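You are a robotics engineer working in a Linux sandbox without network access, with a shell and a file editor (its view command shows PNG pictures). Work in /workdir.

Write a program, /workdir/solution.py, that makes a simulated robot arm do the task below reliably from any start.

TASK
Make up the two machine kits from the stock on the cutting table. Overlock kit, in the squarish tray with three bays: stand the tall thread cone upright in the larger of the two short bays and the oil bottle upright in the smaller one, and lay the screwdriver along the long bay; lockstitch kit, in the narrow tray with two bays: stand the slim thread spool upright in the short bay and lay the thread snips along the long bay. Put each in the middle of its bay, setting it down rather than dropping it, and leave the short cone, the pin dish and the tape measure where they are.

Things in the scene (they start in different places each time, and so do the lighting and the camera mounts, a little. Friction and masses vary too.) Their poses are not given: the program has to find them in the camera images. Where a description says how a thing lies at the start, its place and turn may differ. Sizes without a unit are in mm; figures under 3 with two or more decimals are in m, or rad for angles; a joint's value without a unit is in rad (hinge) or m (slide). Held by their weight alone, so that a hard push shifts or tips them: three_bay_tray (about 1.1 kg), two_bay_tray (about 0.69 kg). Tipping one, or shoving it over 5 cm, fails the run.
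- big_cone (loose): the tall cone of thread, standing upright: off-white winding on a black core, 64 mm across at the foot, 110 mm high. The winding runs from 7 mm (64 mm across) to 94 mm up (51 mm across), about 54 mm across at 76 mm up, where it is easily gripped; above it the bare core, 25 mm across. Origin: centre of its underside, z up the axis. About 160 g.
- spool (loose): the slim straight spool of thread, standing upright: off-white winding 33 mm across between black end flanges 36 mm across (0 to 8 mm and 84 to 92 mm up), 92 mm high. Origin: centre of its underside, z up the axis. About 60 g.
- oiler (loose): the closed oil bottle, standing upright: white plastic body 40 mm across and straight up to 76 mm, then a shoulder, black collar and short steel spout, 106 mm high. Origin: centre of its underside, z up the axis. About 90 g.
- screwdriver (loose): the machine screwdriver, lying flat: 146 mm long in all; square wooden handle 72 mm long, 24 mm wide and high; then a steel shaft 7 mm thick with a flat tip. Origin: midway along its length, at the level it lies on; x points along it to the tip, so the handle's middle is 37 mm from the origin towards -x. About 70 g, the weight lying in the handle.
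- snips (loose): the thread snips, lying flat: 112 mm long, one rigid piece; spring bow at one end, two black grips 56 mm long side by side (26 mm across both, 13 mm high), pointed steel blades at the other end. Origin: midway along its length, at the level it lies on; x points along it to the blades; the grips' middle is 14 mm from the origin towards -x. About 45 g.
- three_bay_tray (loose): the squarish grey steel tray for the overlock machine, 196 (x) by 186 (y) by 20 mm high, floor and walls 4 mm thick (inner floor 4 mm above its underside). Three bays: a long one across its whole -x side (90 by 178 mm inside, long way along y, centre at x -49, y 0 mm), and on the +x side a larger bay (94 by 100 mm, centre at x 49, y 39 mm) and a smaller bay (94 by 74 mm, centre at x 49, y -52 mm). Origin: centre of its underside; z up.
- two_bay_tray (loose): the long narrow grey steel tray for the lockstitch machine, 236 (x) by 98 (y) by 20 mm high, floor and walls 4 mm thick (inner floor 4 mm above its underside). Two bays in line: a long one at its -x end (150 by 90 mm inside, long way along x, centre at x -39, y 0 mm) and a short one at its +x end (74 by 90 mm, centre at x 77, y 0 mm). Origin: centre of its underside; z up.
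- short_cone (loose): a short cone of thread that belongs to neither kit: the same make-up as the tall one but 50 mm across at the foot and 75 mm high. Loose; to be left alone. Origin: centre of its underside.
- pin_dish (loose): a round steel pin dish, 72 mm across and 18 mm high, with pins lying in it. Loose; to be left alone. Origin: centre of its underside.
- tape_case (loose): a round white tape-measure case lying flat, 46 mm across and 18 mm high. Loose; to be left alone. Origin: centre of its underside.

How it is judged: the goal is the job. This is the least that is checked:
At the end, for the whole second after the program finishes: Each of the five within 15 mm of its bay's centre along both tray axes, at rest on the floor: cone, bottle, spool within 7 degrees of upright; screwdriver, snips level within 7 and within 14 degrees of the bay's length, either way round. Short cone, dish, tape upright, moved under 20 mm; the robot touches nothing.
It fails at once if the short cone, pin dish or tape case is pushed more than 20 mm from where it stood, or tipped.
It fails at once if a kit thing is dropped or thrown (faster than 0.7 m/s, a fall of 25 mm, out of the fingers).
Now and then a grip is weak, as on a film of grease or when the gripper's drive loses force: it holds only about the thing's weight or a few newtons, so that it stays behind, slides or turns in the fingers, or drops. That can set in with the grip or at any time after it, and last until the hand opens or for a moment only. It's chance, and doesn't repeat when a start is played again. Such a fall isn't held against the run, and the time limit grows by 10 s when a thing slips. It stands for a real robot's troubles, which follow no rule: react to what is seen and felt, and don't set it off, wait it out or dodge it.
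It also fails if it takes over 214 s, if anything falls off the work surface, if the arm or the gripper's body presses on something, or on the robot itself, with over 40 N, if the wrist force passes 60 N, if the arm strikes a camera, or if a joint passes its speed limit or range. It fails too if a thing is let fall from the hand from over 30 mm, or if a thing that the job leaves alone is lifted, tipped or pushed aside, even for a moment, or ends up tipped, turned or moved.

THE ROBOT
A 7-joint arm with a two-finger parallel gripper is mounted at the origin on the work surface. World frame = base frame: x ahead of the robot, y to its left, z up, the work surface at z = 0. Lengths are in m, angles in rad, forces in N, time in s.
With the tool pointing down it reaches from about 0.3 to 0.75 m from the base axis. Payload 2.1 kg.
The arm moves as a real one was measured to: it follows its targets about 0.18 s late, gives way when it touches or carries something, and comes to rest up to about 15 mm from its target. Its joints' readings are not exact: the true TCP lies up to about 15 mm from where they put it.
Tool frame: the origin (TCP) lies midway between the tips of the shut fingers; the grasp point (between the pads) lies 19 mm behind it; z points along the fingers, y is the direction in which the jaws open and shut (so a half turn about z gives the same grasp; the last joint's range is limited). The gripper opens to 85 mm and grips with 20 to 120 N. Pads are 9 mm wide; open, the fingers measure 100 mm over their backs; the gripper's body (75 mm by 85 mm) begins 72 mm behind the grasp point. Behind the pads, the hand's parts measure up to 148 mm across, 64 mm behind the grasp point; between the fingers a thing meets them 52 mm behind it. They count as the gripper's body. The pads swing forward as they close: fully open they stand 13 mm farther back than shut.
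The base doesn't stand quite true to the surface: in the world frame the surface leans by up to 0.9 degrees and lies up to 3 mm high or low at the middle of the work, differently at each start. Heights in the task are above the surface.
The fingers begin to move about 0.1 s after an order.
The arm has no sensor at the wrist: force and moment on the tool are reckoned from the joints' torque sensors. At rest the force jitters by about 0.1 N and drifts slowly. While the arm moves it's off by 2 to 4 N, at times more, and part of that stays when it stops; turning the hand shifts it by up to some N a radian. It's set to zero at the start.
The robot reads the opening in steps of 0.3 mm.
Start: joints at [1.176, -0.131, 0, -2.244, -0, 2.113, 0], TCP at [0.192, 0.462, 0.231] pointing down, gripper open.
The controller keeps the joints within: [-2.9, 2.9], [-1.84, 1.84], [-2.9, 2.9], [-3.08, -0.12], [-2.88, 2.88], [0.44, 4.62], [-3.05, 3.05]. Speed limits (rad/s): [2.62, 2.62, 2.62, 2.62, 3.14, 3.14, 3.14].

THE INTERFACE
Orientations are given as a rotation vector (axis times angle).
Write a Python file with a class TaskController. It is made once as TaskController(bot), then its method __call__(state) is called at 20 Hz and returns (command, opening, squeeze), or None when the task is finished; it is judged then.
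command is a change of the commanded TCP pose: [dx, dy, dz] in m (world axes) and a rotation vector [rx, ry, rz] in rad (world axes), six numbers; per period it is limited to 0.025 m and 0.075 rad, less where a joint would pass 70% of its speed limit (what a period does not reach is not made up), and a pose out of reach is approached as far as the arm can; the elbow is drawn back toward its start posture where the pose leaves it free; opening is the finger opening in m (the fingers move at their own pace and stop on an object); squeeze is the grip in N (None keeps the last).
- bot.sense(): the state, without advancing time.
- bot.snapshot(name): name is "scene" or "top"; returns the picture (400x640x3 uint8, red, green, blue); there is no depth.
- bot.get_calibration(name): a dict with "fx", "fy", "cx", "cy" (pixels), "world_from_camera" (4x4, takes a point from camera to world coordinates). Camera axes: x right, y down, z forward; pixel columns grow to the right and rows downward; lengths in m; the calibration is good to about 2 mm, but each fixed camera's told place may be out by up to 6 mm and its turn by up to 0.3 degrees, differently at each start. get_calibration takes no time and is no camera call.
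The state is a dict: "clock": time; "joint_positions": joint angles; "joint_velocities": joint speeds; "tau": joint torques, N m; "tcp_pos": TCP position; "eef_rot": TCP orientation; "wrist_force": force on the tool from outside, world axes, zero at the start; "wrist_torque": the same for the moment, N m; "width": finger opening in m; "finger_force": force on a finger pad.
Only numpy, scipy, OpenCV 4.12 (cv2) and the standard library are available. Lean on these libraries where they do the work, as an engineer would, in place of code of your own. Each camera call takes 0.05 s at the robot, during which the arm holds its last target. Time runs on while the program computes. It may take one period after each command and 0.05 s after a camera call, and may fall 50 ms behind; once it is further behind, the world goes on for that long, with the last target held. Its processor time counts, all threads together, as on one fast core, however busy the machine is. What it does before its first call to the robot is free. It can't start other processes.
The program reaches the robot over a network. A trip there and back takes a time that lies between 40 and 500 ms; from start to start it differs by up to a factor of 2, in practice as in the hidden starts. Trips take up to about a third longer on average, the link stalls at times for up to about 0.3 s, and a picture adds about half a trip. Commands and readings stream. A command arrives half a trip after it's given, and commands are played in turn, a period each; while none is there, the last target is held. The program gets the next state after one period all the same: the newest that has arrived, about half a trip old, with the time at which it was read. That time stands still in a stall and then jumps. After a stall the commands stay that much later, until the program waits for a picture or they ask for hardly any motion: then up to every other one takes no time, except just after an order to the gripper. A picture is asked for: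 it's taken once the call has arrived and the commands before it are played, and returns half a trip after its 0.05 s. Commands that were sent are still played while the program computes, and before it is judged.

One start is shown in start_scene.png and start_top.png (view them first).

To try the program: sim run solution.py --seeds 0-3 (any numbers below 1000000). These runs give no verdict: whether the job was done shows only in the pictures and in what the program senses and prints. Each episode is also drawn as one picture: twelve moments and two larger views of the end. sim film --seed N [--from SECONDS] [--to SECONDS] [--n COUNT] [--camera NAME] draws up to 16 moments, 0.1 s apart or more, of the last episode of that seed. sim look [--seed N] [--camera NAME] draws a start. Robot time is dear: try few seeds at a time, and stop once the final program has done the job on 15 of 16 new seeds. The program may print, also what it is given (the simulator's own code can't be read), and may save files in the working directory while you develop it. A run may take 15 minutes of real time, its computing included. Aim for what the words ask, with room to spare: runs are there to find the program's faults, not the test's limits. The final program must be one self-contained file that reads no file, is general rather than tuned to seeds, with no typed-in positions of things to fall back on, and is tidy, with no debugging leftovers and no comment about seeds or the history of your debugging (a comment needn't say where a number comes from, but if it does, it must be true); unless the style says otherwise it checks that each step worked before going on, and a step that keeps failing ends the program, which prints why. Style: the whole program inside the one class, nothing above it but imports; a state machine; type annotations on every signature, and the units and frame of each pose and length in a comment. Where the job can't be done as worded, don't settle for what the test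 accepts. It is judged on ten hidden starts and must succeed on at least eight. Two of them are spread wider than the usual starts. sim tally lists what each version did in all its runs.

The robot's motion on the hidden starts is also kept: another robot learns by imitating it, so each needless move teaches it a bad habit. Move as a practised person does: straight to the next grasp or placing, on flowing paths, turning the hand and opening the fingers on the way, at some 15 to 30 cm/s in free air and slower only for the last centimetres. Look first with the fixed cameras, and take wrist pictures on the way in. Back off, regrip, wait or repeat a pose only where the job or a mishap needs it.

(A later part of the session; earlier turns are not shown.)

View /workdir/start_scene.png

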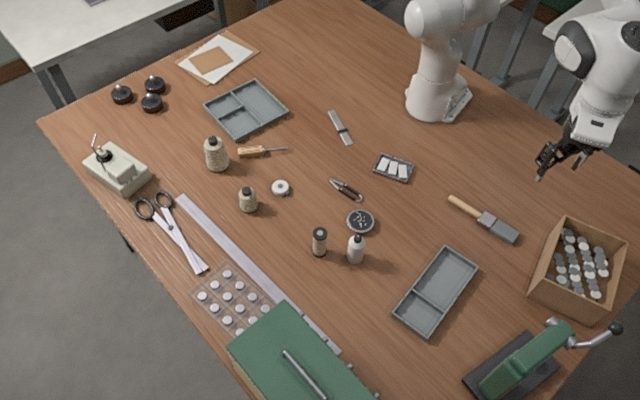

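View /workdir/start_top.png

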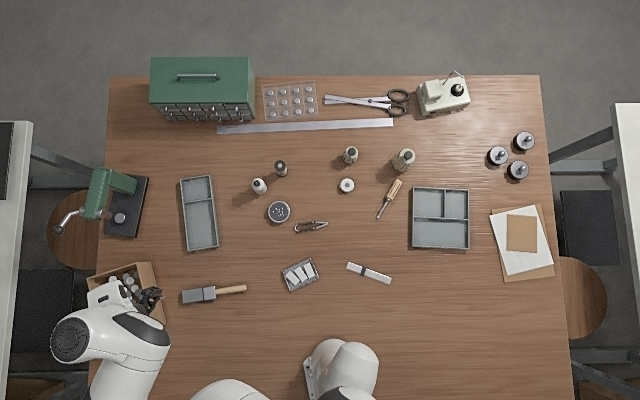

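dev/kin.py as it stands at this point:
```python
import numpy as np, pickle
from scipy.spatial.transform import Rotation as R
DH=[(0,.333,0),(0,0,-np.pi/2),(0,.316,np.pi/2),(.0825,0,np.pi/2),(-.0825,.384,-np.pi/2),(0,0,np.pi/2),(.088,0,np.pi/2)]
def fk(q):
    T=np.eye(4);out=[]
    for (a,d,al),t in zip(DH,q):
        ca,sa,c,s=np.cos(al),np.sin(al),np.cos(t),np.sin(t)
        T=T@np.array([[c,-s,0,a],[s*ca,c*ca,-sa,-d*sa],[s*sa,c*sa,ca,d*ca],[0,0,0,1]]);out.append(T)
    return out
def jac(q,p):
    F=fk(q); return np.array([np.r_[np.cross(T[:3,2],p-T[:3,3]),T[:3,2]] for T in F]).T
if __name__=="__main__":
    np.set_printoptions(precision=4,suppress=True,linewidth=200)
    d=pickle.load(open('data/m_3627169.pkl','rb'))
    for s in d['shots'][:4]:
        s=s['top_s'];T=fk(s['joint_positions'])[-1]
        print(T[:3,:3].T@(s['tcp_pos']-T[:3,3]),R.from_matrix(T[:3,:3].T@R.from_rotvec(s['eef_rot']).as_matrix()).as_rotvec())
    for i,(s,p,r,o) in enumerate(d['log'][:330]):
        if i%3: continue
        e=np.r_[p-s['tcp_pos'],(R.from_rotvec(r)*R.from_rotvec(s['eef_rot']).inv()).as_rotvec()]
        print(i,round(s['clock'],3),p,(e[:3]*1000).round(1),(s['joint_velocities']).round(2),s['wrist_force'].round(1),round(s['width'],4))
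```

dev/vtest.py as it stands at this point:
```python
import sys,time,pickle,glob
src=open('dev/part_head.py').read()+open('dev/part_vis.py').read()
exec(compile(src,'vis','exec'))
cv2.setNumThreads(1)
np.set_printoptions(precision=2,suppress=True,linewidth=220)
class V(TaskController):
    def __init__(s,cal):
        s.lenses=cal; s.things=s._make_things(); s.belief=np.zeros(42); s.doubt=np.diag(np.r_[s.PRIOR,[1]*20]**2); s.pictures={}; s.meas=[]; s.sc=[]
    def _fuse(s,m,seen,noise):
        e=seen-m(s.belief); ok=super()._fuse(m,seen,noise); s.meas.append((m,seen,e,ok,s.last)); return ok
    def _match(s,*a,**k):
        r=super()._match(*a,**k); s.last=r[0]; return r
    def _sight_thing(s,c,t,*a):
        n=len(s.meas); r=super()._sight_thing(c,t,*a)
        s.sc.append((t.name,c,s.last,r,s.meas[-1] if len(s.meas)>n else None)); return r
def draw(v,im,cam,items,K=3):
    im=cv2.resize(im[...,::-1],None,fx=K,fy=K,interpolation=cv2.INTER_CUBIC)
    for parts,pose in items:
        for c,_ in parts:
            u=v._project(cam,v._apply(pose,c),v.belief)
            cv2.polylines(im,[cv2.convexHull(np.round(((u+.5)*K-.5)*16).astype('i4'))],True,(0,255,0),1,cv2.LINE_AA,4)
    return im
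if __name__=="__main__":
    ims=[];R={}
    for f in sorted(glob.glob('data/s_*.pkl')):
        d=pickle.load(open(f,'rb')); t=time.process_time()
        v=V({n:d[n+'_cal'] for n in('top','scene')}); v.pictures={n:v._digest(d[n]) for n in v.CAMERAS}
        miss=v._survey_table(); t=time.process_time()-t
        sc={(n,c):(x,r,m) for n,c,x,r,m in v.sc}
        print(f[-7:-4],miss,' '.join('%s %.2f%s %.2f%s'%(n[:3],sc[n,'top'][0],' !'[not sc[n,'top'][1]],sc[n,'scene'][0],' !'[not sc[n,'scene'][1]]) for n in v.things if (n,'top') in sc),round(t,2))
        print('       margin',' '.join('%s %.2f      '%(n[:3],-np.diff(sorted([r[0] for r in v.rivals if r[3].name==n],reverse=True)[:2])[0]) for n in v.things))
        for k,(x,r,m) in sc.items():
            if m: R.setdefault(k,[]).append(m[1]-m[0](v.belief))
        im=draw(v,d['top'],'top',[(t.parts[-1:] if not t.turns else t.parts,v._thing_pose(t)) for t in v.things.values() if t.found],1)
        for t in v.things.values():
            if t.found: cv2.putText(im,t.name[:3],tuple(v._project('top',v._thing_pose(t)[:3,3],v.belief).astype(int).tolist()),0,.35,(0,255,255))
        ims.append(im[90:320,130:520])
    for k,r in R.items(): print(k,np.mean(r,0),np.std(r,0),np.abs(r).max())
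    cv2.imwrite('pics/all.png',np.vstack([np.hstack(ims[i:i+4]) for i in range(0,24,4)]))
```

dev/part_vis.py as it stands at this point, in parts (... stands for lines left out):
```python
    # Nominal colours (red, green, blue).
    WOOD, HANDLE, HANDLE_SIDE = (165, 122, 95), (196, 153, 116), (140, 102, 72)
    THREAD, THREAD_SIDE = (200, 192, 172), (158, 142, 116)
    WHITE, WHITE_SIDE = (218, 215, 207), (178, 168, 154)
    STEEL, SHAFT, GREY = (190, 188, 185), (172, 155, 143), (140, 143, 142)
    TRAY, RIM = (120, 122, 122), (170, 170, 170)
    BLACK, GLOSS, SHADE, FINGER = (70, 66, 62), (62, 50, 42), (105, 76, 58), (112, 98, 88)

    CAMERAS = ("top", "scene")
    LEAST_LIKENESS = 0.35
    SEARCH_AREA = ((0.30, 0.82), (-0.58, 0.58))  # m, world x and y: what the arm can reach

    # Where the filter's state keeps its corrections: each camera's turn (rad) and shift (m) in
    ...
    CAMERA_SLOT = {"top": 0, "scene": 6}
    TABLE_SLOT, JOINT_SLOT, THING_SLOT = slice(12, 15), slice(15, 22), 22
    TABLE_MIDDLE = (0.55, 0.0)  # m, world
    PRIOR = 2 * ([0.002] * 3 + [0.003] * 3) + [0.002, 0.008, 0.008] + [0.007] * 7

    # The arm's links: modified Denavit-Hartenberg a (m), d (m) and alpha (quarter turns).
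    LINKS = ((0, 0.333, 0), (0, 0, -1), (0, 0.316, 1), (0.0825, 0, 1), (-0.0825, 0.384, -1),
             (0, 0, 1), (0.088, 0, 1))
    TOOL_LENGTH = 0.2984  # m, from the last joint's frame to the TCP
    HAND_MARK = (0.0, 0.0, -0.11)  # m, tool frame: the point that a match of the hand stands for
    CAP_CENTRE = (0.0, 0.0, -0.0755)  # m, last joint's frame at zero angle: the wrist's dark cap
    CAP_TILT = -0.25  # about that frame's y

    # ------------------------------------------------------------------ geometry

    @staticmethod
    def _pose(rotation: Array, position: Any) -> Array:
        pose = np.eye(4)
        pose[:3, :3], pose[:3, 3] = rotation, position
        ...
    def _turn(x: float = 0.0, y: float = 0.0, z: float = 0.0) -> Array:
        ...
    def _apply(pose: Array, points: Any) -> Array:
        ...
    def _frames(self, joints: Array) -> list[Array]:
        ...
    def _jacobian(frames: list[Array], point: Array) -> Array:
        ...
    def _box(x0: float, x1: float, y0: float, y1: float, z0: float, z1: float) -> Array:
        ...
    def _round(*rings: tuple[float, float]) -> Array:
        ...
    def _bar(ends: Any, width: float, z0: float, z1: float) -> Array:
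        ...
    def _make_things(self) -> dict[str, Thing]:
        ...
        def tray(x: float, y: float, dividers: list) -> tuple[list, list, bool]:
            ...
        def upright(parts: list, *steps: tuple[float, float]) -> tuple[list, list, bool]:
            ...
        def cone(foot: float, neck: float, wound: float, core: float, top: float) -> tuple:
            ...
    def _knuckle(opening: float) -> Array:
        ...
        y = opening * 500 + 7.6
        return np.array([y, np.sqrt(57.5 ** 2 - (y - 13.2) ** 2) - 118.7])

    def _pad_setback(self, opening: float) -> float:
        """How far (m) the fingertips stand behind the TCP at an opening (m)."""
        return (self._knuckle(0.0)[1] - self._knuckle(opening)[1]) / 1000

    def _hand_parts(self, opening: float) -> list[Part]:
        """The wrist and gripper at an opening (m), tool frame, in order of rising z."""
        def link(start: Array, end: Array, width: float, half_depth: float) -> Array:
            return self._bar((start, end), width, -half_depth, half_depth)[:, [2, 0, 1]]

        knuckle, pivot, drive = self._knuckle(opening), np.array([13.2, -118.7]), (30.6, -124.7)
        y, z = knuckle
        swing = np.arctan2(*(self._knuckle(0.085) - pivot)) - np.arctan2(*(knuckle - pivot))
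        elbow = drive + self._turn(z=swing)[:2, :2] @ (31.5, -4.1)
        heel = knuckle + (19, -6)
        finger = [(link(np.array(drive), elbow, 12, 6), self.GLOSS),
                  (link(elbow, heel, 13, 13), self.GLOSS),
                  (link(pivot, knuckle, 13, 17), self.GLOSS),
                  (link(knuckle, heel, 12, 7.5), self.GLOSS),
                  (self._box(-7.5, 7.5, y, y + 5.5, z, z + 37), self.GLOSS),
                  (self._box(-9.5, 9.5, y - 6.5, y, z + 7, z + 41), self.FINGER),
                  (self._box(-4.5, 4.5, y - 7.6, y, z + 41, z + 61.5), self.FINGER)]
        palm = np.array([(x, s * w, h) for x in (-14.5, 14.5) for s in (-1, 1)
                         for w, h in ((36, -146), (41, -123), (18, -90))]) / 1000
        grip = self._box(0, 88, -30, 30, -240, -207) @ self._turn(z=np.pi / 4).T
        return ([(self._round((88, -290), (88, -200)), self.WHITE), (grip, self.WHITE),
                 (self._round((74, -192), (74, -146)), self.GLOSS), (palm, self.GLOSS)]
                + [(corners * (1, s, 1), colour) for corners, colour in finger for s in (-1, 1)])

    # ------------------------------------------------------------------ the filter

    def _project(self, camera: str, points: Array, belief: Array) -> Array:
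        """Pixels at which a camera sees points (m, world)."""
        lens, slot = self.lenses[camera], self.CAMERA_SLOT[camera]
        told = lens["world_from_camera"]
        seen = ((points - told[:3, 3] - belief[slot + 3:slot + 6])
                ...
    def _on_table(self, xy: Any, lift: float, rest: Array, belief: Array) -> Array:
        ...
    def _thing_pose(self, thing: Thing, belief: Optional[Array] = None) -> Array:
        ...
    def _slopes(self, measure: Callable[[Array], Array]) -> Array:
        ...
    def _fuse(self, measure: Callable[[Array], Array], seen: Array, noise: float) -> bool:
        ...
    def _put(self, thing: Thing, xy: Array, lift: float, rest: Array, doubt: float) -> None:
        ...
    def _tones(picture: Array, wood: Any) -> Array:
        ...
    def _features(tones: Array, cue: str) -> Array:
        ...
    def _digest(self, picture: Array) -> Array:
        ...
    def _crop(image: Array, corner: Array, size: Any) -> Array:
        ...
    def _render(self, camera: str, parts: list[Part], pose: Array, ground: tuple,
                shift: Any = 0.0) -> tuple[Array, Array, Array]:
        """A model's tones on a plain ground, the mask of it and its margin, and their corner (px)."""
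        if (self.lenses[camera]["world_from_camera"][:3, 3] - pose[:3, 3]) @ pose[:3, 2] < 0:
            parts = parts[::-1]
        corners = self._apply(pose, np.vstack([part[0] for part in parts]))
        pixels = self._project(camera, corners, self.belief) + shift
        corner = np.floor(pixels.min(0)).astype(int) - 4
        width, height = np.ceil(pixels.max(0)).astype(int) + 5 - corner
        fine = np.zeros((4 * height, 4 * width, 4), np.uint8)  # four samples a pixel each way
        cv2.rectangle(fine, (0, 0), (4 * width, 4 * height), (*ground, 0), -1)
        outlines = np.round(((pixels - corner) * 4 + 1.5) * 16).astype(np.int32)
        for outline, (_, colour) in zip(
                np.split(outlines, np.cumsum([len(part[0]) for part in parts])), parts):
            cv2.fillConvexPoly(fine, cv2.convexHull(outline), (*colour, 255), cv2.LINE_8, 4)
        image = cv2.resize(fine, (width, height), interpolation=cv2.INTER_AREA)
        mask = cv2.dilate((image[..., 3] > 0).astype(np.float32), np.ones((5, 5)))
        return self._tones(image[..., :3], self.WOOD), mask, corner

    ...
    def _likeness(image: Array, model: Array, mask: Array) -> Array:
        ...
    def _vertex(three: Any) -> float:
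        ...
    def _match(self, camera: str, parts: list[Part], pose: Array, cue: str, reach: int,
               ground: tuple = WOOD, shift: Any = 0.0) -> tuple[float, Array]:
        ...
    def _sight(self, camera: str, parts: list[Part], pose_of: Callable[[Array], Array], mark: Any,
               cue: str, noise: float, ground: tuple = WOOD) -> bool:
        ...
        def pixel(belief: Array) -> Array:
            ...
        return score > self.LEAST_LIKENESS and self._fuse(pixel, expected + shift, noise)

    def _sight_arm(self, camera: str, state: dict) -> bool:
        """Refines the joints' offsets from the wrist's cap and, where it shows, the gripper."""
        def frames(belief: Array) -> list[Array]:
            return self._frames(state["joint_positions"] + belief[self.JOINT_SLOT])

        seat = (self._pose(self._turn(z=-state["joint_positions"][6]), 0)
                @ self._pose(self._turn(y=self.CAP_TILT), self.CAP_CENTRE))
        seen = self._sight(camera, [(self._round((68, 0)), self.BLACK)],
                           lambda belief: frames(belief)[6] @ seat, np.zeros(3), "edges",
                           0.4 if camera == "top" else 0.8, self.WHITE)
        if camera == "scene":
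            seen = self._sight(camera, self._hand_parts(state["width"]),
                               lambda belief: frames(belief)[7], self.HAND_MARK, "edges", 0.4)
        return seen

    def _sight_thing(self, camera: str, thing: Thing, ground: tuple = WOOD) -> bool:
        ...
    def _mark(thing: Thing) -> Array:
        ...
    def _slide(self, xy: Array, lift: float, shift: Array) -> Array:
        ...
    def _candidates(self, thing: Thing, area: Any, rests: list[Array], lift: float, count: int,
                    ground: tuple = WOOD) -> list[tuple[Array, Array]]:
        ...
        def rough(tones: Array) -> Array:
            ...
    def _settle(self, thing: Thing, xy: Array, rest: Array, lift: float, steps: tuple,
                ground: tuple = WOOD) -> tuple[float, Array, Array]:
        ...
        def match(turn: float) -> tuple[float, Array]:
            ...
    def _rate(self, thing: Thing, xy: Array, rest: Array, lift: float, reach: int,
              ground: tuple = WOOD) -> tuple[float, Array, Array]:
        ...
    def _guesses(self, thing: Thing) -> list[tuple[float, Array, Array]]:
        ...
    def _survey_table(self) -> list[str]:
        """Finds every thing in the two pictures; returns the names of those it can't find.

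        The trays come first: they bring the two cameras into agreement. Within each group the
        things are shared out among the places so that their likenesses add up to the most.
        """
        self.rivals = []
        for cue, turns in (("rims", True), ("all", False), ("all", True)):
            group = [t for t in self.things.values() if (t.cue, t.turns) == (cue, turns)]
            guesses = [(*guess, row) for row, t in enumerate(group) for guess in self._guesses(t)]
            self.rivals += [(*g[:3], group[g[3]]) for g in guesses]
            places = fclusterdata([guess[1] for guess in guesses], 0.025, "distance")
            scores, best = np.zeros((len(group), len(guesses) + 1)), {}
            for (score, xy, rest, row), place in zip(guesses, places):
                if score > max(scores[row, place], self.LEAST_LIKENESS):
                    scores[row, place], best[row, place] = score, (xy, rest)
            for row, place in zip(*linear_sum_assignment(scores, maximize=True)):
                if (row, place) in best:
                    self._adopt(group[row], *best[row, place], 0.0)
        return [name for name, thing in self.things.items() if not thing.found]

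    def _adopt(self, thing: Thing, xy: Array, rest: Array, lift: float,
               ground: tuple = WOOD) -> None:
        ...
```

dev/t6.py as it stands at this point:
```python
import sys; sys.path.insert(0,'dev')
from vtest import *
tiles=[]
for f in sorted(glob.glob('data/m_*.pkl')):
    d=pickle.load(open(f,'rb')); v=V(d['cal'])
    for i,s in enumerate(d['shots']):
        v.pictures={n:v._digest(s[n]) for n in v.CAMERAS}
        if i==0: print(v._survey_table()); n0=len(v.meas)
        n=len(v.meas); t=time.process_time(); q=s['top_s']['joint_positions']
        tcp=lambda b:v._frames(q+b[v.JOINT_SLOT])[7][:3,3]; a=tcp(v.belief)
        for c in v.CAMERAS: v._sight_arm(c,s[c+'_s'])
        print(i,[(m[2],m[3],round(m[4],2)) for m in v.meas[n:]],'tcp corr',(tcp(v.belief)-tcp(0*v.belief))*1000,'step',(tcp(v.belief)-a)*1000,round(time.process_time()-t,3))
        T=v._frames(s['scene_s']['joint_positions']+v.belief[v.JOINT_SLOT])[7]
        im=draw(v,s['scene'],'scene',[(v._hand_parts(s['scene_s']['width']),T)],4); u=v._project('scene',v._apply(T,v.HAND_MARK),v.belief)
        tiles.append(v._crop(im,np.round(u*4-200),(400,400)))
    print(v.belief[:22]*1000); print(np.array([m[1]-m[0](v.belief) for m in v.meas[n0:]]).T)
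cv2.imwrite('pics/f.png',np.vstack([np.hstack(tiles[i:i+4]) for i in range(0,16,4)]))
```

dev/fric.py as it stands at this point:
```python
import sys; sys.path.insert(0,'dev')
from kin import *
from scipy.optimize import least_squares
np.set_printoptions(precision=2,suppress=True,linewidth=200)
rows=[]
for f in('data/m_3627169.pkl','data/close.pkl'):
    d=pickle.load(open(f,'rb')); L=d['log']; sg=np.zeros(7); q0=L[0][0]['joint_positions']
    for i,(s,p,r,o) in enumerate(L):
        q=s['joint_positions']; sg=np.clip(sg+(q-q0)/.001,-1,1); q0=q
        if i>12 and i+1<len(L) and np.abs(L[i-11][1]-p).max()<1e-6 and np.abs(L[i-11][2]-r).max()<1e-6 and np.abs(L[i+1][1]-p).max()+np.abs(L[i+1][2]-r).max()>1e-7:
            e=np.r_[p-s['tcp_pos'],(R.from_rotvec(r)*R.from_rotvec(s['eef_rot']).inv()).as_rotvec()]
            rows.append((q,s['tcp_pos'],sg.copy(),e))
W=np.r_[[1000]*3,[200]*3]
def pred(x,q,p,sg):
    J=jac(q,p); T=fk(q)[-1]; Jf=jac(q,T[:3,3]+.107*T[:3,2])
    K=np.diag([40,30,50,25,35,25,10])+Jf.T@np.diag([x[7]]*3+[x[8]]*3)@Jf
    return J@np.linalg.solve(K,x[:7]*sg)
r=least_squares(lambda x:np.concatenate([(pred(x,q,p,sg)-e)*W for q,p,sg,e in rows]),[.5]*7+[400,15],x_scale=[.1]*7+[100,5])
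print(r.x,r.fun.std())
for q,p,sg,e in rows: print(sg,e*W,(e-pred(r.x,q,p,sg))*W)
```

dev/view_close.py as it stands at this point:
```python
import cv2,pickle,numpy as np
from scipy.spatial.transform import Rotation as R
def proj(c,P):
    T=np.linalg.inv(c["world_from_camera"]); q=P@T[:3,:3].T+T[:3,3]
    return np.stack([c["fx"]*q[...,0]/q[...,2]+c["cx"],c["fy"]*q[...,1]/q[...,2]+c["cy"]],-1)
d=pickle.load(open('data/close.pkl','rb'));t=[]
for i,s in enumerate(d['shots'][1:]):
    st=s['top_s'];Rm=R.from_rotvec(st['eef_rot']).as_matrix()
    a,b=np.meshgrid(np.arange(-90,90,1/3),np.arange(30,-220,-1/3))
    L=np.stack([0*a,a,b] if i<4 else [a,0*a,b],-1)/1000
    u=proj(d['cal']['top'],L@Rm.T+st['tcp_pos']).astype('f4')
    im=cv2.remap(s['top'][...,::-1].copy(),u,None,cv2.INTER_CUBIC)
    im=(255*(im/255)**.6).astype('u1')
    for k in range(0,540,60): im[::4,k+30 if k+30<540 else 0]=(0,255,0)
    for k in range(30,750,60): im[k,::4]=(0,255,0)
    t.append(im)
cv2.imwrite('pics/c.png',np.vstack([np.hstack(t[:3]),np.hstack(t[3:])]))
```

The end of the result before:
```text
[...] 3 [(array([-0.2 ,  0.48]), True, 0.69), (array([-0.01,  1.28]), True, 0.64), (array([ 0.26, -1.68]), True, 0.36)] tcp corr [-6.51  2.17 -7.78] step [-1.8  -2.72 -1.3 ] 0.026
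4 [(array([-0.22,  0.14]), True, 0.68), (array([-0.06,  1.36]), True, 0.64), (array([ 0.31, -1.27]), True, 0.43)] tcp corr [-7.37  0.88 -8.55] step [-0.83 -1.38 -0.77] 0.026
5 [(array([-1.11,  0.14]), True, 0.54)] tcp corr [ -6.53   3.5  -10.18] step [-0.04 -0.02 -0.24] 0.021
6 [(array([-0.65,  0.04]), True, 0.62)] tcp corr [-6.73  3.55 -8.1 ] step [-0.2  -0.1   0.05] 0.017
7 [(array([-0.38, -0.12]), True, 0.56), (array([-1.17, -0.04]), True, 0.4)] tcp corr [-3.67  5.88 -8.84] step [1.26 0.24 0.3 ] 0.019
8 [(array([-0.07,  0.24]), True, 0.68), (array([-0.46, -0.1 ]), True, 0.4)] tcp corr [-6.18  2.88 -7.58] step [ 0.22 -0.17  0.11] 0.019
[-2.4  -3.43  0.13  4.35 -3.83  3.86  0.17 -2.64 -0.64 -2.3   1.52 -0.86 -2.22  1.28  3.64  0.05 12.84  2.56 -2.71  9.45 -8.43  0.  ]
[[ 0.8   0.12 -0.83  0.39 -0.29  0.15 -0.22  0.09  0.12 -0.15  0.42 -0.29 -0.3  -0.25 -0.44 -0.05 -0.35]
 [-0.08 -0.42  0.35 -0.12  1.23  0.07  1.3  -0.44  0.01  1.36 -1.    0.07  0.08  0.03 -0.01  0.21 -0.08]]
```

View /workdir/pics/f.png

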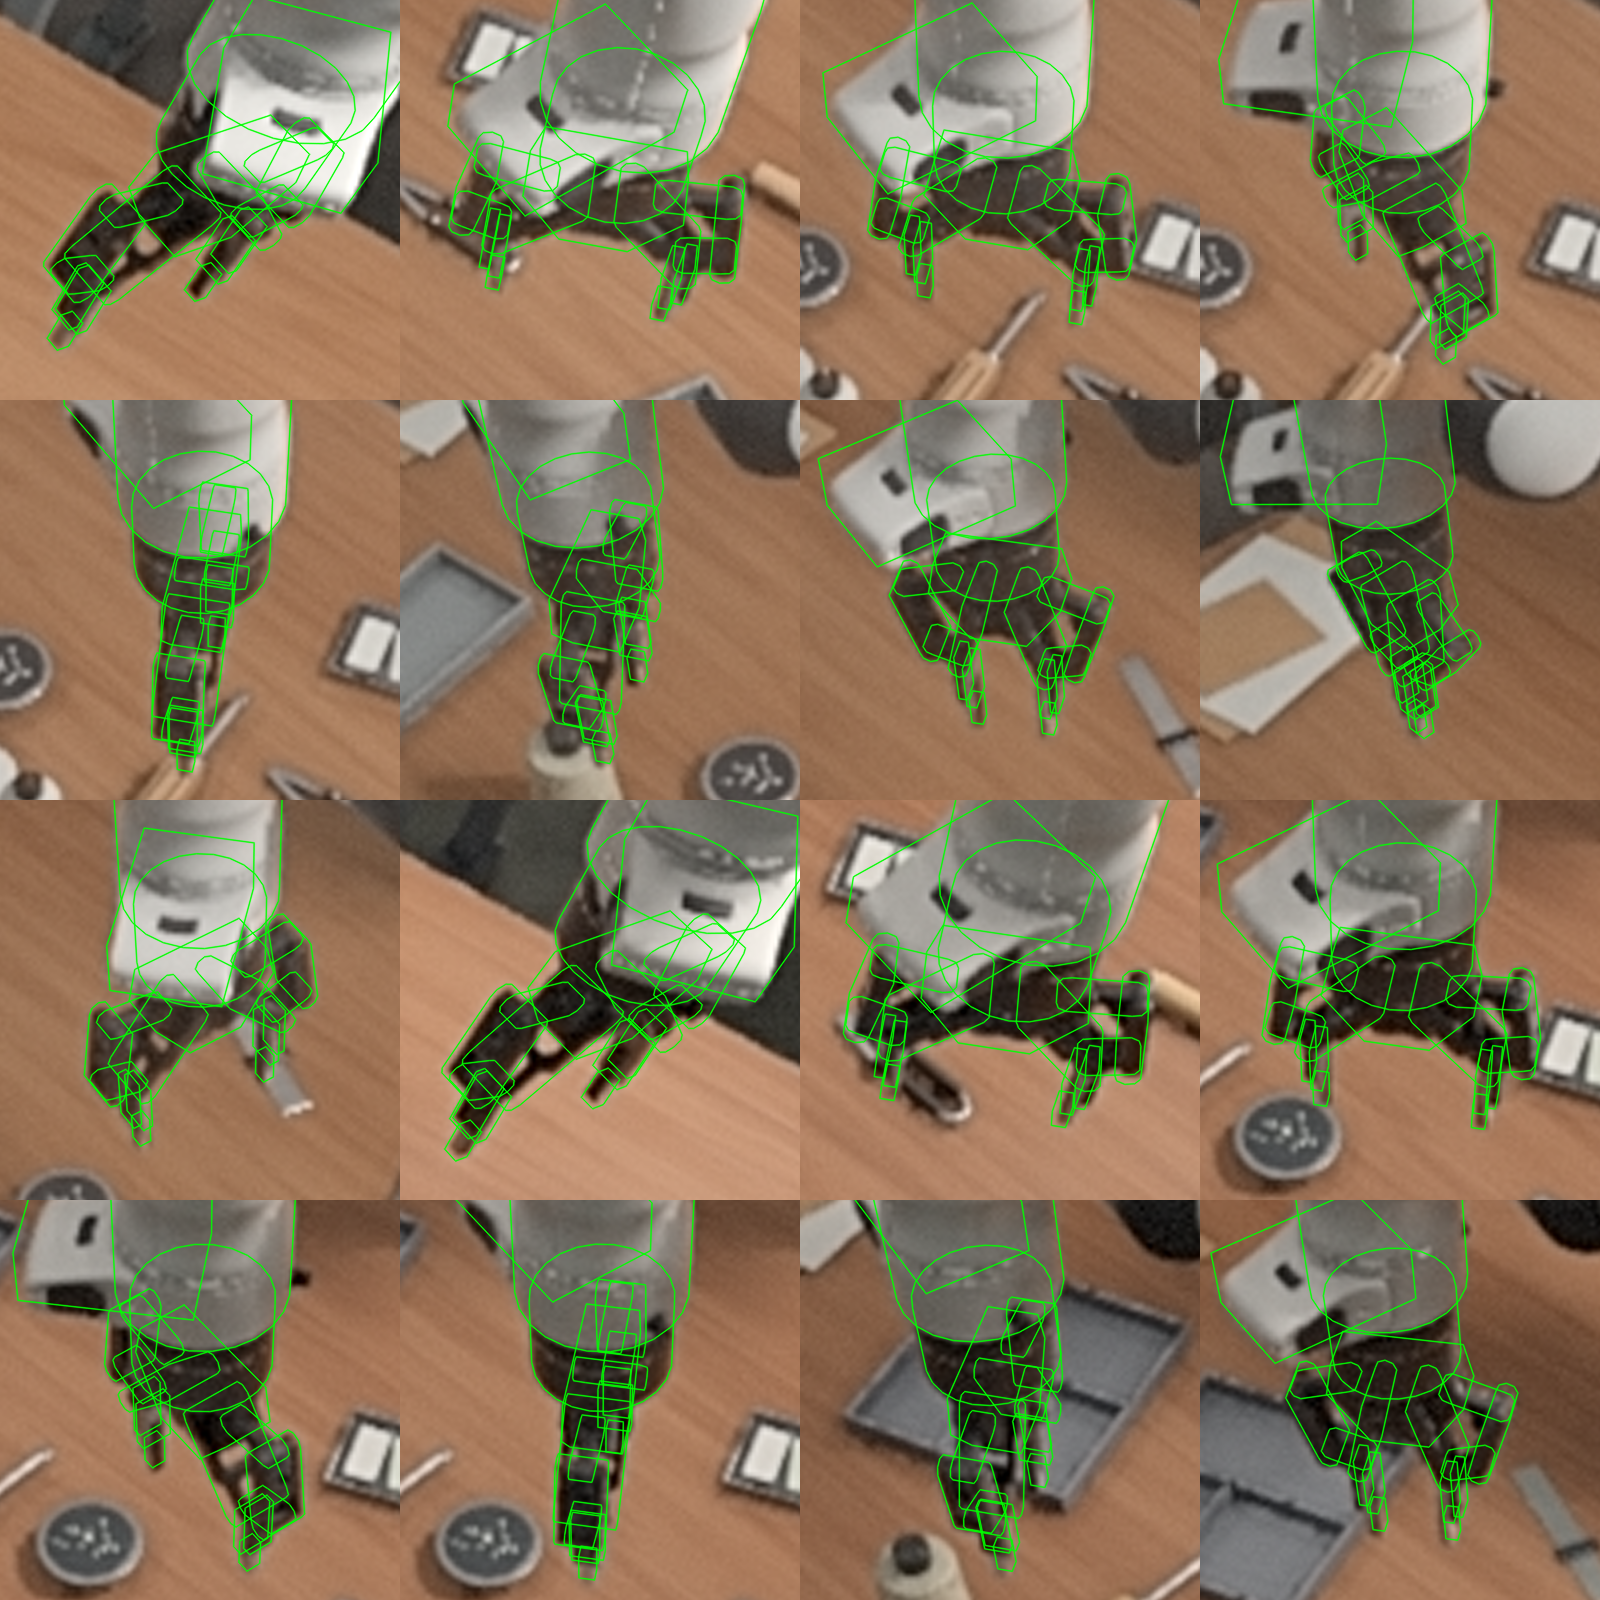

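```bash
cd /workdir; python3 - <<'E'
s=open('dev/part_vis.py').read()
s=s.replace("(*colour, 255), cv2.LINE_8","(*colour, 255)[:4], cv2.LINE_8")
s=s.replace("(88, -200)), self.WHITE), (grip, self.WHITE)","(88, -200)), self.CASING), (grip, self.CASING)")
s=s.replace("    CAMERAS =","    CASING = (160, 155, 150, 0)  # hides what is behind it, but is not itself matched\n\n    CAMERAS =").replace("\n\n    CASING","\n    CASING")
open('dev/part_vis.py','w').write(s)
E
cat > dev/t7.py <<'E'
import sys; sys.path.insert(0,'dev')
from vtest import *
P=dict(dw=12,dd=6,ow=13,od=13,iw=13,id0=17,id1=17,hx=19,hz=-6,px=14.5,pz=-90,base=74,bz=-146,wd=88,wz=-200,gl=88,gw=30,g0=-240,g1=-207,ga=45,fw=9.5,dark=62,fing=112,cas=160)
def hand(s,opening,P):
    def link(start,end,width,h): return s._bar((start, end), width, -h, h)[:, [2, 0, 1]]
    knuckle, pivot, drive = s._knuckle(opening), np.array([13.2, -118.7]), (30.6, -124.7)
    y, z = knuckle
    swing = np.arctan2(*(s._knuckle(0.085) - pivot)) - np.arctan2(*(knuckle - pivot))
    elbow = drive + s._turn(z=swing)[:2, :2] @ (31.5, -4.1)
    heel = knuckle + (P['hx'],P['hz']); G=(P['dark'],P['dark']*.8,P['dark']*.68); F=(P['fing'],P['fing']*.87,P['fing']*.78); C=(P['cas'],)*3+(0,)
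    finger = [(link(np.array(drive), elbow, P['dw'],P['dd']), G),(link(elbow, heel, P['ow'],P['od']), G),
      (np.vstack([link(pivot,pivot,P['iw'],P['id0']),link(knuckle, knuckle, P['iw'],P['id1'])]), G),(link(knuckle, heel, 12, 7.5), G),
      (s._box(-7.5, 7.5, y, y + 5.5, z, z + 37), G),(s._box(-P['fw'], P['fw'], y - 6.5, y, z + 7, z + 41), F),(s._box(-4.5, 4.5, y - 7.6, y, z + 41, z + 61.5), F)]
    palm = np.array([(x, k * w, h) for x in (-P['px'],P['px']) for k in (-1, 1) for w, h in ((36, -146), (41, -123), (18, P['pz']))]) / 1000
    grip = s._box(0, P['gl'], -P['gw'],P['gw'],P['g0'],P['g1']) @ s._turn(z=np.radians(P['ga'])).T
    return ([(s._round((P['wd'], -290), (P['wd'], P['wz'])), C), (grip, C),(s._round((P['base'], -192), (P['base'], P['bz'])), G), (palm, G)]+ [(c * (1, k, 1), col) for c, col in finger for k in (-1, 1)])
Q=dict(rx=34,ry=34,tilt=-.25,lip=0,lipx=0,s2=0,dark=70,white=218)
def cap(s,Q):
    a=np.linspace(0,2*np.pi,24,endpoint=False); b=np.exp(-(np.angle(np.exp(1j*a))/.45)**2)
    x=Q['rx']*np.cos(a)+Q['lipx']*b
    return [(np.c_[x,Q['ry']*np.sin(a),-Q['tilt']*x+Q['lip']*b+Q['s2']*np.cos(2*a)]/1000,(Q['dark'],)*3)]
import copy
Fr=[]
for f in sorted(glob.glob('data/m_*.pkl')):
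    d=pickle.load(open(f,'rb')); v=V(d['cal'])
    for i,s in enumerate(d['shots']):
        v.pictures={n:v._digest(s[n]) for n in v.CAMERAS}
        if i==0: v._survey_table()
        for c in v.CAMERAS: v._sight_arm(c,s[c+'_s'])
        if i: Fr.append((copy.copy(v),s))
def hs(P):
    r=[]
    for v,s in Fr:
        st=s['scene_s'];T=v._frames(st['joint_positions']+v.belief[v.JOINT_SLOT])[7]
        r.append(v._match('scene',hand(v,st['width'],P),T,'edges',4)[0])
    return np.array(r)
def cs(Q):
    r=[]
    for v,s in Fr:
        for c in v.CAMERAS:
            q=s[c+'_s']['joint_positions'];T=v._frames(q+v.belief[v.JOINT_SLOT])[6]@v._pose(v._turn(z=-q[6]),v.CAP_CENTRE)
            if v._project(c,T[:3,3],v.belief)[1]>15: r.append(v._match(c,cap(v,Q),T,'edges',5,(Q['white'],)*3)[0])
    return np.array(r)
for D,fn in((Q,cs),(P,hs)):
    b=fn(D); print(b); b=b.mean()
    for st in(2,2,1,1):
        for k in D:
            h=st*{'tilt':.02,'dark':5,'white':10,'fing':8,'cas':10,'g0':2,'ga':2}.get(k,.5 if D is Q else 1)
            for sg in(1,-1):
                for _ in range(3):
                    E=dict(D);E[k]+=sg*h; x=fn(E).mean()
                    if x>b+3e-4: b=x;D[k]=E[k]
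                    else: break
    print(b,D,fn(D))
E
time python3 dev/t7.py
```

```text
[0.52 0.62 0.73 0.57 0.73 0.57 0.71 0.57 0.61 0.32 0.67 0.63 0.7  0.57 0.66 0.58 0.73 0.62 0.7  0.61 0.7  0.61 0.54 0.26 0.65 0.58 0.71]
0.6572786525443748 {'rx': 34, 'ry': 33.0, 'tilt': -0.15, 'lip': 4.0, 'lipx': 1.0, 's2': 0, 'dark': 100, 'white': 198} [0.53 0.69 0.73 0.7  0.74 0.68 0.74 0.67 0.63 0.43 0.67 0.64 0.7  0.68 0.68 0.64 0.74 0.73 0.71 0.73 0.72 0.72 0.54 0.37 0.65 0.59 0.7 ]
[0.47 0.42 0.48 0.59 0.44 0.55 0.56 0.51 0.43 0.43 0.51 0.65 0.35 0.43 0.57 0.49]
0.6389302685856819 {'dw': 6, 'dd': 4, 'ow': 8, 'od': 12, 'iw': 7, 'id0': 18, 'id1': 12, 'hx': 17, 'hz': -5, 'px': 6.5, 'pz': -90, 'base': 70, 'bz': -144, 'wd': 86, 'wz': -200, 'gl': 84, 'gw': 36, 'g0': -240, 'g1': -205, 'ga': 45, 'fw': 3.5, 'dark': 57, 'fing': 96, 'cas': 140} [0.67 0.66 0.61 0.63 0.59 0.72 0.61 0.64 0.65 0.66 0.7  0.73 0.51 0.61 0.61 0.63]

real	0m24.327s
user	0m24.610s
sys	0m0.139s
```

```bash
cd /workdir; cat > dev/armsim.py <<'E'
import sys; sys.path.insert(0,'dev')
import numpy as np, pickle, cv2
from kin import fk
from scipy.spatial.transform import Rotation as R
MASS=[4.97,.647,3.229,3.588,1.226,1.667,1.75]
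COM=np.array([[0,0,-.05],[0,-.03,0],[.027,.039,-.066],[-.053,.104,.027],[-.012,.041,-.038],[.06,-.014,-.01],[0.003,0,.125]])
Q0=np.array([1.176,-.131,0,-2.244,0,2.113,0])
def kinem(q):
    F=np.array(fk(q)); ax=F[:,:3,2]; o=F[:,:3,3]; p=o[6]+.2984*ax[6]
    return F,ax,o,p,np.hstack([np.cross(ax,p-o),ax]).T
def mats(q):
    F,ax,o,p,J=kinem(q); c=o+np.einsum('ijk,ik->ij',F[:,:3,:3],COM); M=np.zeros((7,7))
    for i in range(7):
        Jv=np.cross(ax,c[i]-o); Jv[i+1:]=0; Jw=ax.copy(); Jw[i+1:]=0
        M+=MASS[i]*(Jv@Jv.T+.004*Jw@Jw.T)
    Jf=np.hstack([np.cross(ax,o[6]+.107*ax[6]-o),ax]).T
    return M,J,Jf
rv=lambda m:cv2.Rodrigues(m)[0].ravel()
def ik_step(qd,p,Rm,null):
    for it in range(2):
        F,ax,o,pp,J=kinem(qd); Ji=J.T@np.linalg.inv(J@J.T+1e-5*np.eye(6))
        qd=qd+Ji@np.r_[p-pp,rv(Rm@F[6,:3,:3].T)]+((np.eye(7)-Ji@J)@(Q0-qd)*null if it==0 else 0)
    return qd
def plant(q,v,qd,x,M,Jf,dt):
    f,Kq,Dq=x[:7],x[7:14],x[14:21]
    K=np.diag(Kq)+Jf.T@(np.repeat(x[21:23],3)[:,None]*Jf); D=np.diag(Dq)+Jf.T@(np.repeat(x[23:25],3)[:,None]*Jf)
    M=M+np.eye(7)*x[25]
    A=M/dt+D+K*dt; b=M@v/dt+K@(qd-q); v=v.copy()
    for it in range(6):
        for j in range(7):
            r=b[j]-A[j]@v+A[j,j]*v[j]; v[j]=(max(r-f[j],0)+min(r+f[j],0))/A[j,j]
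    return q+v*dt,v
def prep(L,trip,null=.05):
    c=np.array([l[0]['clock'] for l in L]); t=np.minimum(np.r_[c[1:]-.05,c[-1]],c+10)+trip
    t=np.where(np.diff(np.r_[c,c[-1]+.05])>.2,t,c+trip)
    qd=[];q=L[0][0]['joint_positions']
    for l in L: q=ik_step(q,l[1],R.from_rotvec(l[2]).as_matrix(),null); qd.append(q)
    qm=np.array([l[0]['joint_positions'] for l in L]); T=np.arange(0,c[-1],.025)
    qi=np.array([np.interp(T,c,qm[:,j]) for j in range(7)]).T
    return dict(c=c,t=t,qd=np.array(qd),qm=qm,T=T,m=[mats(q) for q in qi],Jm=np.array([kinem(q)[4] for q in qm]))
def simulate(D,x):
    tt=np.c_[D['t'],D['t']+.0499].ravel()+x[26]; tt=np.maximum.accumulate(tt); qq=np.stack([np.vstack([D['qd'][:1],D['qd'][:-1]]),D['qd']],1).reshape(-1,7)
    qd=np.array([np.interp(D['T'],tt,qq[:,j]) for j in range(7)]).T
    q=D['qm'][0];v=np.zeros(7);out=[]
    for k,(M,J,Jf) in enumerate(D['m']): q,v=plant(q,v,qd[k],x,M,Jf,.025); out.append(q)
    out=np.array(out); return np.array([np.interp(D['c'],D['T'],out[:,j]) for j in range(7)]).T
if __name__=="__main__":
    np.set_printoptions(precision=3,suppress=True,linewidth=200)
    L=pickle.load(open('data/m_3627169.pkl','rb'))['log']
    for null in(.01,.02,.03,.05,.08,.1):
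        D=prep(L,.16,null); print(null,np.abs(D['qd'][:-7,2]-D['qm'][7:,2]).mean())
E
python3 dev/armsim.py
```

```text
0.01 0.4362546920798621
0.02 0.44659375541183693
0.03 0.4513407094757392
0.05 0.45611614041878495
0.08 0.45975313595841494
0.1 0.4612175174036136
```

```bash
cd /workdir; sed -i 's/@(Q0-qd)\*null/@((Q0-qd)*WN)*null/; s/^Q0=/WN=np.array([0,0,1,0,0,0,0.])\nQ0=/' dev/armsim.py; cat > dev/t8.py <<'E'
import sys; sys.path.insert(0,'dev')
import armsim
from armsim import *
np.set_printoptions(precision=3,suppress=True,linewidth=200)
L=pickle.load(open('data/m_3627169.pkl','rb'))['log']
for W in([0,0,1,0,0,0,0],[0,1,1,1,1,1,0],[0,0,1,0,1,0,0]):
  armsim.WN=np.array(W,float)
  for null in(.02,.03,.04,.05,.08):
    D=prep(L,.16,null); print(W,null,np.abs(D['qd'][:-7]-D['qm'][7:]).mean(0))
E
python3 dev/t8.py
```

```text
[0, 0, 1, 0, 0, 0, 0] 0.02 [0.058 0.029 0.062 0.034 0.019 0.018 0.039]
[0, 0, 1, 0, 0, 0, 0] 0.03 [0.011 0.028 0.015 0.034 0.015 0.018 0.039]
[0, 0, 1, 0, 0, 0, 0] 0.04 [0.018 0.028 0.014 0.034 0.013 0.018 0.038]
[0, 0, 1, 0, 0, 0, 0] 0.05 [0.034 0.028 0.031 0.034 0.012 0.018 0.037]
[0, 0, 1, 0, 0, 0, 0] 0.08 [0.061 0.028 0.058 0.034 0.01  0.018 0.036]
[0, 1, 1, 1, 1, 1, 0] 0.02 [0.052 0.029 0.056 0.034 0.018 0.018 0.039]
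[0, 1, 1, 1, 1, 1, 0] 0.03 [0.008 0.028 0.01  0.034 0.015 0.018 0.038]
[0, 1, 1, 1, 1, 1, 0] 0.04 [0.022 0.028 0.018 0.034 0.013 0.018 0.038]
[0, 1, 1, 1, 1, 1, 0] 0.05 [0.037 0.028 0.034 0.034 0.011 0.018 0.037]
[0, 1, 1, 1, 1, 1, 0] 0.08 [0.063 0.028 0.06  0.034 0.01  0.018 0.036]
[0, 0, 1, 0, 1, 0, 0] 0.02 [0.055 0.029 0.059 0.034 0.019 0.018 0.039]
[0, 0, 1, 0, 1, 0, 0] 0.03 [0.009 0.028 0.012 0.034 0.015 0.018 0.038]
[0, 0, 1, 0, 1, 0, 0] 0.04 [0.02  0.028 0.016 0.034 0.013 0.018 0.038]
[0, 0, 1, 0, 1, 0, 0] 0.05 [0.036 0.028 0.032 0.034 0.012 0.018 0.037]
[0, 0, 1, 0, 1, 0, 0] 0.08 [0.062 0.028 0.059 0.034 0.01  0.018 0.036]
```

```bash
cd /workdir; cat > dev/t8.py <<'E'
import sys; sys.path.insert(0,'dev')
import armsim
from armsim import *
np.set_printoptions(precision=3,suppress=True,linewidth=200)
L=pickle.load(open('data/m_3627169.pkl','rb'))['log']
armsim.WN=np.array([0,1,1,1,1,1,0.])
D=prep(L,.16,.031)
for i in range(0,len(L),22): print(i,D['qd'][i],D['qd'][i]-D['qm'][min(i+7,len(L)-1)],kinem(D['qd'][i])[3]-L[i][1])
E
python3 dev/t8.py
```

```text
0 [ 1.176 -0.132 -0.    -2.243 -0.     2.112  0.   ] [-0.  0.  0. -0. -0.  0.  0.] [-0. -0.  0.]
22 [ 1.019 -0.073 -0.135 -2.259 -0.012  2.187 -0.04 ] [-0.007  0.016 -0.008  0.001 -0.011  0.02  -0.023] [-0. -0. -0.]
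44 [ 0.765  0.19  -0.228 -2.043  0.054  2.227 -0.097] [-0.004  0.029 -0.001  0.036  0.033 -0.004 -0.037] [-0. -0. -0.]
66 [ 0.692  0.192 -0.157 -2.038  0.038  2.228 -0.086] [-0.002  0.02   0.     0.026  0.016 -0.004 -0.025] [-0. -0.  0.]
88 [ 0.467 -0.001 -0.236 -2.29  -0.     2.289 -0.369] [ 0.011 -0.037 -0.017 -0.047 -0.015  0.027 -0.033] [-0. -0. -0.]
110 [ 0.378 -0.011 -0.18  -2.303 -0.003  2.292 -0.401] [ 0.009 -0.026 -0.012 -0.031 -0.015  0.02  -0.022] [-0.  0.  0.]
132 [ 0.321 -0.011 -0.124 -2.303 -0.002  2.292  0.386] [ 0.006 -0.026 -0.004 -0.03  -0.014  0.02   0.062] [ 0. -0.  0.]
154 [ 0.285 -0.011 -0.088 -2.303 -0.001  2.292  0.411] [ 0.005 -0.026 -0.003 -0.03  -0.014  0.02   0.022] [ 0. -0.  0.]
176 [ 0.256 -0.011 -0.059 -2.303 -0.001  2.292  1.198] [ 0.002 -0.026  0.    -0.03  -0.013  0.02   0.035] [-0.  0.  0.]
198 [ 0.221  0.004 -0.06  -2.284  0.     2.288  1.161] [-0.    -0.011 -0.012 -0.011 -0.012  0.015 -0.013] [-0.  0. -0.]
220 [-0.022  0.263 -0.152 -1.938  0.049  2.198  0.802] [ 0.002  0.027 -0.005  0.042  0.032 -0.026 -0.042] [-0.  0. -0.]
242 [-0.072  0.255 -0.099 -1.948  0.031  2.201  0.788] [-0.007  0.014  0.002  0.022  0.015 -0.017 -0.036] [-0.  0. -0.]
264 [-0.164 -0.067 -0.042 -2.37  -0.004  2.303 -0.486] [-0.005 -0.055 -0.002 -0.067 -0.013  0.033 -0.099] [-0. -0. -0.]
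286 [-0.172 -0.149 -0.047 -2.464 -0.009  2.315 -0.812] [-0.001 -0.025 -0.007 -0.028 -0.015  0.019 -0.025] [ 0. -0.  0.]
308 [-0.297 -0.06  -0.121 -2.362 -0.01   2.302 -0.711] [-0.002  0.045 -0.018  0.045 -0.015 -0.003  0.035] [-0.  0. -0.]
330 [-0.439  0.075 -0.151 -2.195  0.015  2.269 -0.599] [-0.005  0.021  0.002  0.03   0.01  -0.021  0.011] [-0.  0.  0.]
352 [-0.456  0.024 -0.078 -2.259  0.002  2.283 -0.695] [ 0.01  -0.028 -0.008 -0.029 -0.003 -0.002 -0.038] [-0.  0. -0.]
374 [-0.21  -0.174  0.101 -2.491  0.024  2.317 -1.298] [ 0.021 -0.033 -0.015 -0.037  0.019  0.022 -0.068] [-0.  0. -0.]
396 [-0.103 -0.182  0.103 -2.499  0.025  2.317 -1.419] [ 0.02  -0.027 -0.023 -0.029  0.02   0.019 -0.037] [ 0. -0.  0.]
```

```bash
cd /workdir; sed -i 's/^WN=.*/WN=np.array([0,1,1,1,1,1,0.])/; s/null=.05/null=.031/' dev/armsim.py; cat > dev/t9.py <<'E'
import sys; sys.path.insert(0,'dev')
from armsim import *
from scipy.optimize import least_squares
from multiprocessing import Pool
np.set_printoptions(precision=3,suppress=True,linewidth=200)
Ds=[prep(pickle.load(open('data/m_3627169.pkl','rb'))['log'],.16),prep(pickle.load(open('data/close.pkl','rb'))['log'][:140],.16)]
W=np.r_[[1000]*3,[250]*3]
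x0=np.array([1,1.2,.8,1,.5,.5,.4, 40,30,50,25,35,25,10, 4,6,5,5,3,2,1, 400,15,37,2,.1,.02])
def res(z):
    x=x0*np.exp(z); x[26]=z[26]*.1
    return np.concatenate([(np.einsum('nij,nj->ni',D['Jm'],simulate(D,x)-D['qm'])*W).ravel() for D in Ds]+[z*8])
def jac(z):
    r=P.map(res,[z]+[z+.01*e for e in np.eye(27)]); return (np.array(r[1:])-r[0]).T/.01
P=Pool(4)
r=least_squares(res,np.zeros(27),jac,max_nfev=14,loss='soft_l1'); x=x0*np.exp(r.x); x[26]=r.x[26]*.1
print(x,r.fun[:-27].reshape(-1,6).std(0)); np.save('data/plant.npy',x)
E
time python3 dev/t9.py
```

```text
[  0.617   1.327   0.63    1.073   0.767   0.43    0.652  33.537  30.452  40.068  19.832  23.12   27.881  17.408   2.934   6.023   3.43    5.149   1.187   3.744   2.61  431.01   12.131  43.026
   1.505   0.092   0.057] [0.829 0.686 0.926 0.54  0.493 0.729]

real	0m13.749s
user	0m42.915s
sys	0m0.181s
```

```bash
cd /workdir; python3 - <<'E'
s=open('dev/part_vis.py').read()
i=s.index("    def _hand_parts"); j=s.index("    # ------------------------------------------------------------------ the filter")
s=s[:i]+'''    def _linkage(self, opening: float) -> tuple[Array, ...]:
        """(y, z) in mm, tool frame, of a finger's pivot, knuckle, heel, elbow and drive shaft."""
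        pivot, drive = np.array([13.2, -118.7]), np.array([30.6, -124.7])
        knuckle = self._knuckle(opening)
        swing = np.arctan2(*(self._knuckle(0.085) - pivot)) - np.arctan2(*(knuckle - pivot))
        elbow = drive + self._turn(z=swing)[:2, :2] @ (31.5, -4.1)
        return pivot, knuckle, knuckle + (18, -6), elbow, drive

    def _hand_parts(self, opening: float) -> list[Part]:
        """The wrist and gripper as they show at an opening (m), tool frame, by rising z."""
        def link(start: Array, end: Array, width: float, half_depth: float) -> Array:
            return self._bar((start, end), width, -half_depth, half_depth)[:, [2, 0, 1]]

        pivot, knuckle, heel, elbow, drive = self._linkage(opening)
        y, z = knuckle
        finger = [link(drive, elbow, 7, 4), link(elbow, heel, 9, 12), link(knuckle, heel, 11, 7),
                  np.vstack([link(pivot, pivot, 8, 18), link(knuckle, knuckle, 8, 12)]),
                  self._box(-7, 7, y, y + 5, z, z + 37)]
        pad = self._box(-4.5, 4.5, y - 7, y, z + 7, z + 61.5)
        palm = np.array([(x, s * w, h) for x in (-9, 9) for s in (-1, 1)
                         for w, h in ((35, -146), (39, -123), (17, -91))]) / 1000
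        lug = self._box(0, 84, -35, 35, -240, -205) @ self._turn(z=np.pi / 4).T
        return ([(self._round((86, -290), (86, -200)), self.CASING), (lug, self.CASING),
                 (self._round((71, -192), (71, -145)), self.GLOSS), (palm, self.GLOSS)]
                + [(corners * (1, s, 1), self.GLOSS) for corners in finger for s in (-1, 1)]
                + [(pad * (1, s, 1), self.FINGER) for s in (-1, 1)])

    def _hand_balls(self, opening: float) -> Array:
        """Balls (x, y, z, radius in m, tool frame) that cover the hand at an opening (m)."""
        pivot, knuckle, heel, elbow, _ = self._linkage(opening)
        y, z = knuckle
        finger = [(0, y - 3.7, z + 57, 5), (0, y - 3.7, z + 47, 5)]
        finger += [(x, y - 0.5, z + h, 7) for x in (-4, 4) for h in (35, 18)]
        finger += [(x, *joint, 8) for x in (-7, 7) for joint in (knuckle, heel, elbow)]
        finger += [(0, *(heel + elbow) / 2, 12), (0, *(pivot + knuckle) / 2, 14), (0, 18, -110, 20)]
        return np.vstack([finger, np.multiply(finger, (1, -1, 1, 1)),
                          (0, 0, -180, 42), (0, 0, -245, 55)]) / 1000

    def _cap_parts(self) -> list[Part]:
        """The wrist's dark cap about its centre: a tilted disc whose edge dips at the front."""
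        a = np.linspace(-np.pi, np.pi, 24, endpoint=False)
        lip = np.exp(-(a / 0.45) ** 2)
        x = 34 * np.cos(a) + lip
        return [(np.c_[x, 33 * np.sin(a), 0.15 * x + 4 * lip] / 1000, self.CAP)]

'''+s[j:]
s=s.replace('''        seat = (self._pose(self._turn(z=-state["joint_positions"][6]), 0)
                @ self._pose(self._turn(y=self.CAP_TILT), self.CAP_CENTRE))
        seen = self._sight(camera, [(self._round((68, 0)), self.BLACK)],
                           lambda belief: frames(belief)[6] @ seat, np.zeros(3), "edges",
                           0.4 if camera == "top" else 0.8, self.WHITE)''','''        seat = self._pose(self._turn(z=-state["joint_positions"][6]), 0)
        seat[:3, 3] = seat[:3, :3] @ self.CAP_CENTRE
        seen = self._sight(camera, self._cap_parts(), lambda belief: frames(belief)[6] @ seat,
                           np.zeros(3), "edges", 0.4 if camera == "top" else 0.7, self.WHITE)''')
s=s.replace("    CAP_TILT = -0.25  # about that frame's y\n","")
s=s.replace("(112, 98, 88)","(96, 84, 75)").replace("CASING = (160, 155, 150, 0)","CAP = (100, 100, 100)\n    CASING = (140, 140, 140, 0)")
s=s.replace("        self.rivals = []\n","").replace("            self.rivals += [(*g[:3], group[g[3]]) for g in guesses]\n","")
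open('dev/part_vis.py','w').write(s)
E
cat > dev/t10.py <<'E'
import sys; sys.path.insert(0,'dev')
from vtest import *
from scipy.optimize import least_squares
# bundle: per-episode state + common cap centre + common hand mark offset
def episodes(files):
    out=[]
    for f in files:
        d=pickle.load(open(f,'rb')); v=V(d['cal']); obs=[]
        for i,s in enumerate(d['shots']):
            for n in v.CAMERAS:
                if n in s: v.pictures[n]=v._digest(s[n])
            if i==0: v._survey_table(); n0=len(v.meas)
            for c in v.CAMERAS:
                if c not in s: continue
                st=s[c+'_s']; q=st['joint_positions']
                def sight(camera,parts,pose_of,mark,cue,noise,ground=v.WOOD):
                    n=len(v.meas); r=V._sight(v,camera,parts,pose_of,mark,cue,noise,ground)
                    if len(v.meas)>n and v.meas[-1][4]>.45: obs.append((camera,len(parts)==1,q,v.meas[-1][1],i))
                    return r
                v._sight=sight; v._sight_arm(c,st); del v._sight
        out.append((v,v.meas[:n0],obs))
    return out
def pred(v,b,g,c,iscap,q):
    F=v._frames(q+b[v.JOINT_SLOT])
    p=v._apply(F[6],v._turn(z=-q[6])@(v.CAP_CENTRE+g[:3])) if iscap else v._apply(F[7],v.HAND_MARK+np.r_[0,0,g[3]])
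    return v._project(c,p,b)
if __name__=="__main__":
    E=episodes(sorted(glob.glob(sys.argv[1])))
    def res(x):
        g=x[:4]/1000;r=[x[:4]/[10,10,10,.01]]
        for k,(v,m,obs) in enumerate(E):
            b=x[4+42*k:46+42*k]/1000
            r+=[b[:22]/v.PRIOR]+[(a[1]-a[0](b))/.3 for a in m]+[(u-pred(v,b,g,c,ic,q))/.4 for c,ic,q,u,i in obs]
        return np.concatenate(r)
    x0=np.r_[np.zeros(4),np.concatenate([e[0].belief*1000 for e in E])]
    r=least_squares(res,x0,loss='soft_l1',max_nfev=6); print('cap/hand offset',r.x[:4])
    for k,(v,m,obs) in enumerate(E):
        b=r.x[4+42*k:46+42*k]/1000; print(b[:22]*1000)
        for key in(('top',True),('scene',True),('scene',False)):
            print('   ',key,np.array([u-pred(v,b,r.x[:4]/1000,c,ic,q) for c,ic,q,u,i in obs if (c,ic)==key]).T)
E
python3 dev/t10.py 'data/m_*.pkl'
```

```text
cap/hand offset [ 0.19  4.14  5.12 -0.  ]
[-0.69  1.03  0.71 -4.31 -1.7   0.18 -1.5  -3.11 -0.3   4.14  0.37 -1.94  1.47  5.55  8.2   2.05  2.59  4.6  -2.33  4.06 -1.95 -0.02]
    ('top', True) [[ 0.01  0.17  0.15  0.03  0.11 -0.2   0.23 -0.25]
 [-0.16  0.01 -0.05 -0.    0.03  0.01  0.09  0.15]]
    ('scene', True) [[ 0.19  0.1  -0.03 -0.01  0.02]
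 [-0.63 -0.3  -0.34 -0.35 -0.26]]
    ('scene', False) [[ 0.29 -0.04 -0.18  0.2  -0.02 -0.18  0.13  0.07 -0.29]
 [-0.25  0.    0.02 -0.19 -0.53  0.01  0.35 -0.01 -0.24]]
[-2.14 -2.49 -0.05  2.7  -4.52  1.68 -0.39  1.28 -0.98 -1.21  1.91  0.48  0.2  -4.51  0.22  5.02  1.69  3.47 -5.52  0.91 -1.26  0.01]
    ('top', True) [[-0.09  0.2   0.05  0.03 -0.02 -0.06  0.15  0.01]
 [-0.18 -0.03  0.07  0.02  0.37 -0.09  0.06  0.06]]
    ('scene', True) [[ 0.14  0.04 -0.07 -0.05]
 [-0.59 -0.4  -0.26 -0.24]]
    ('scene', False) [[ 0.35  0.03 -0.09  0.13  0.26 -0.09 -0.05  0.06 -0.26]
 [-0.03 -0.02  0.16 -0.15 -0.42 -0.16  0.54  0.03  0.11]]
```

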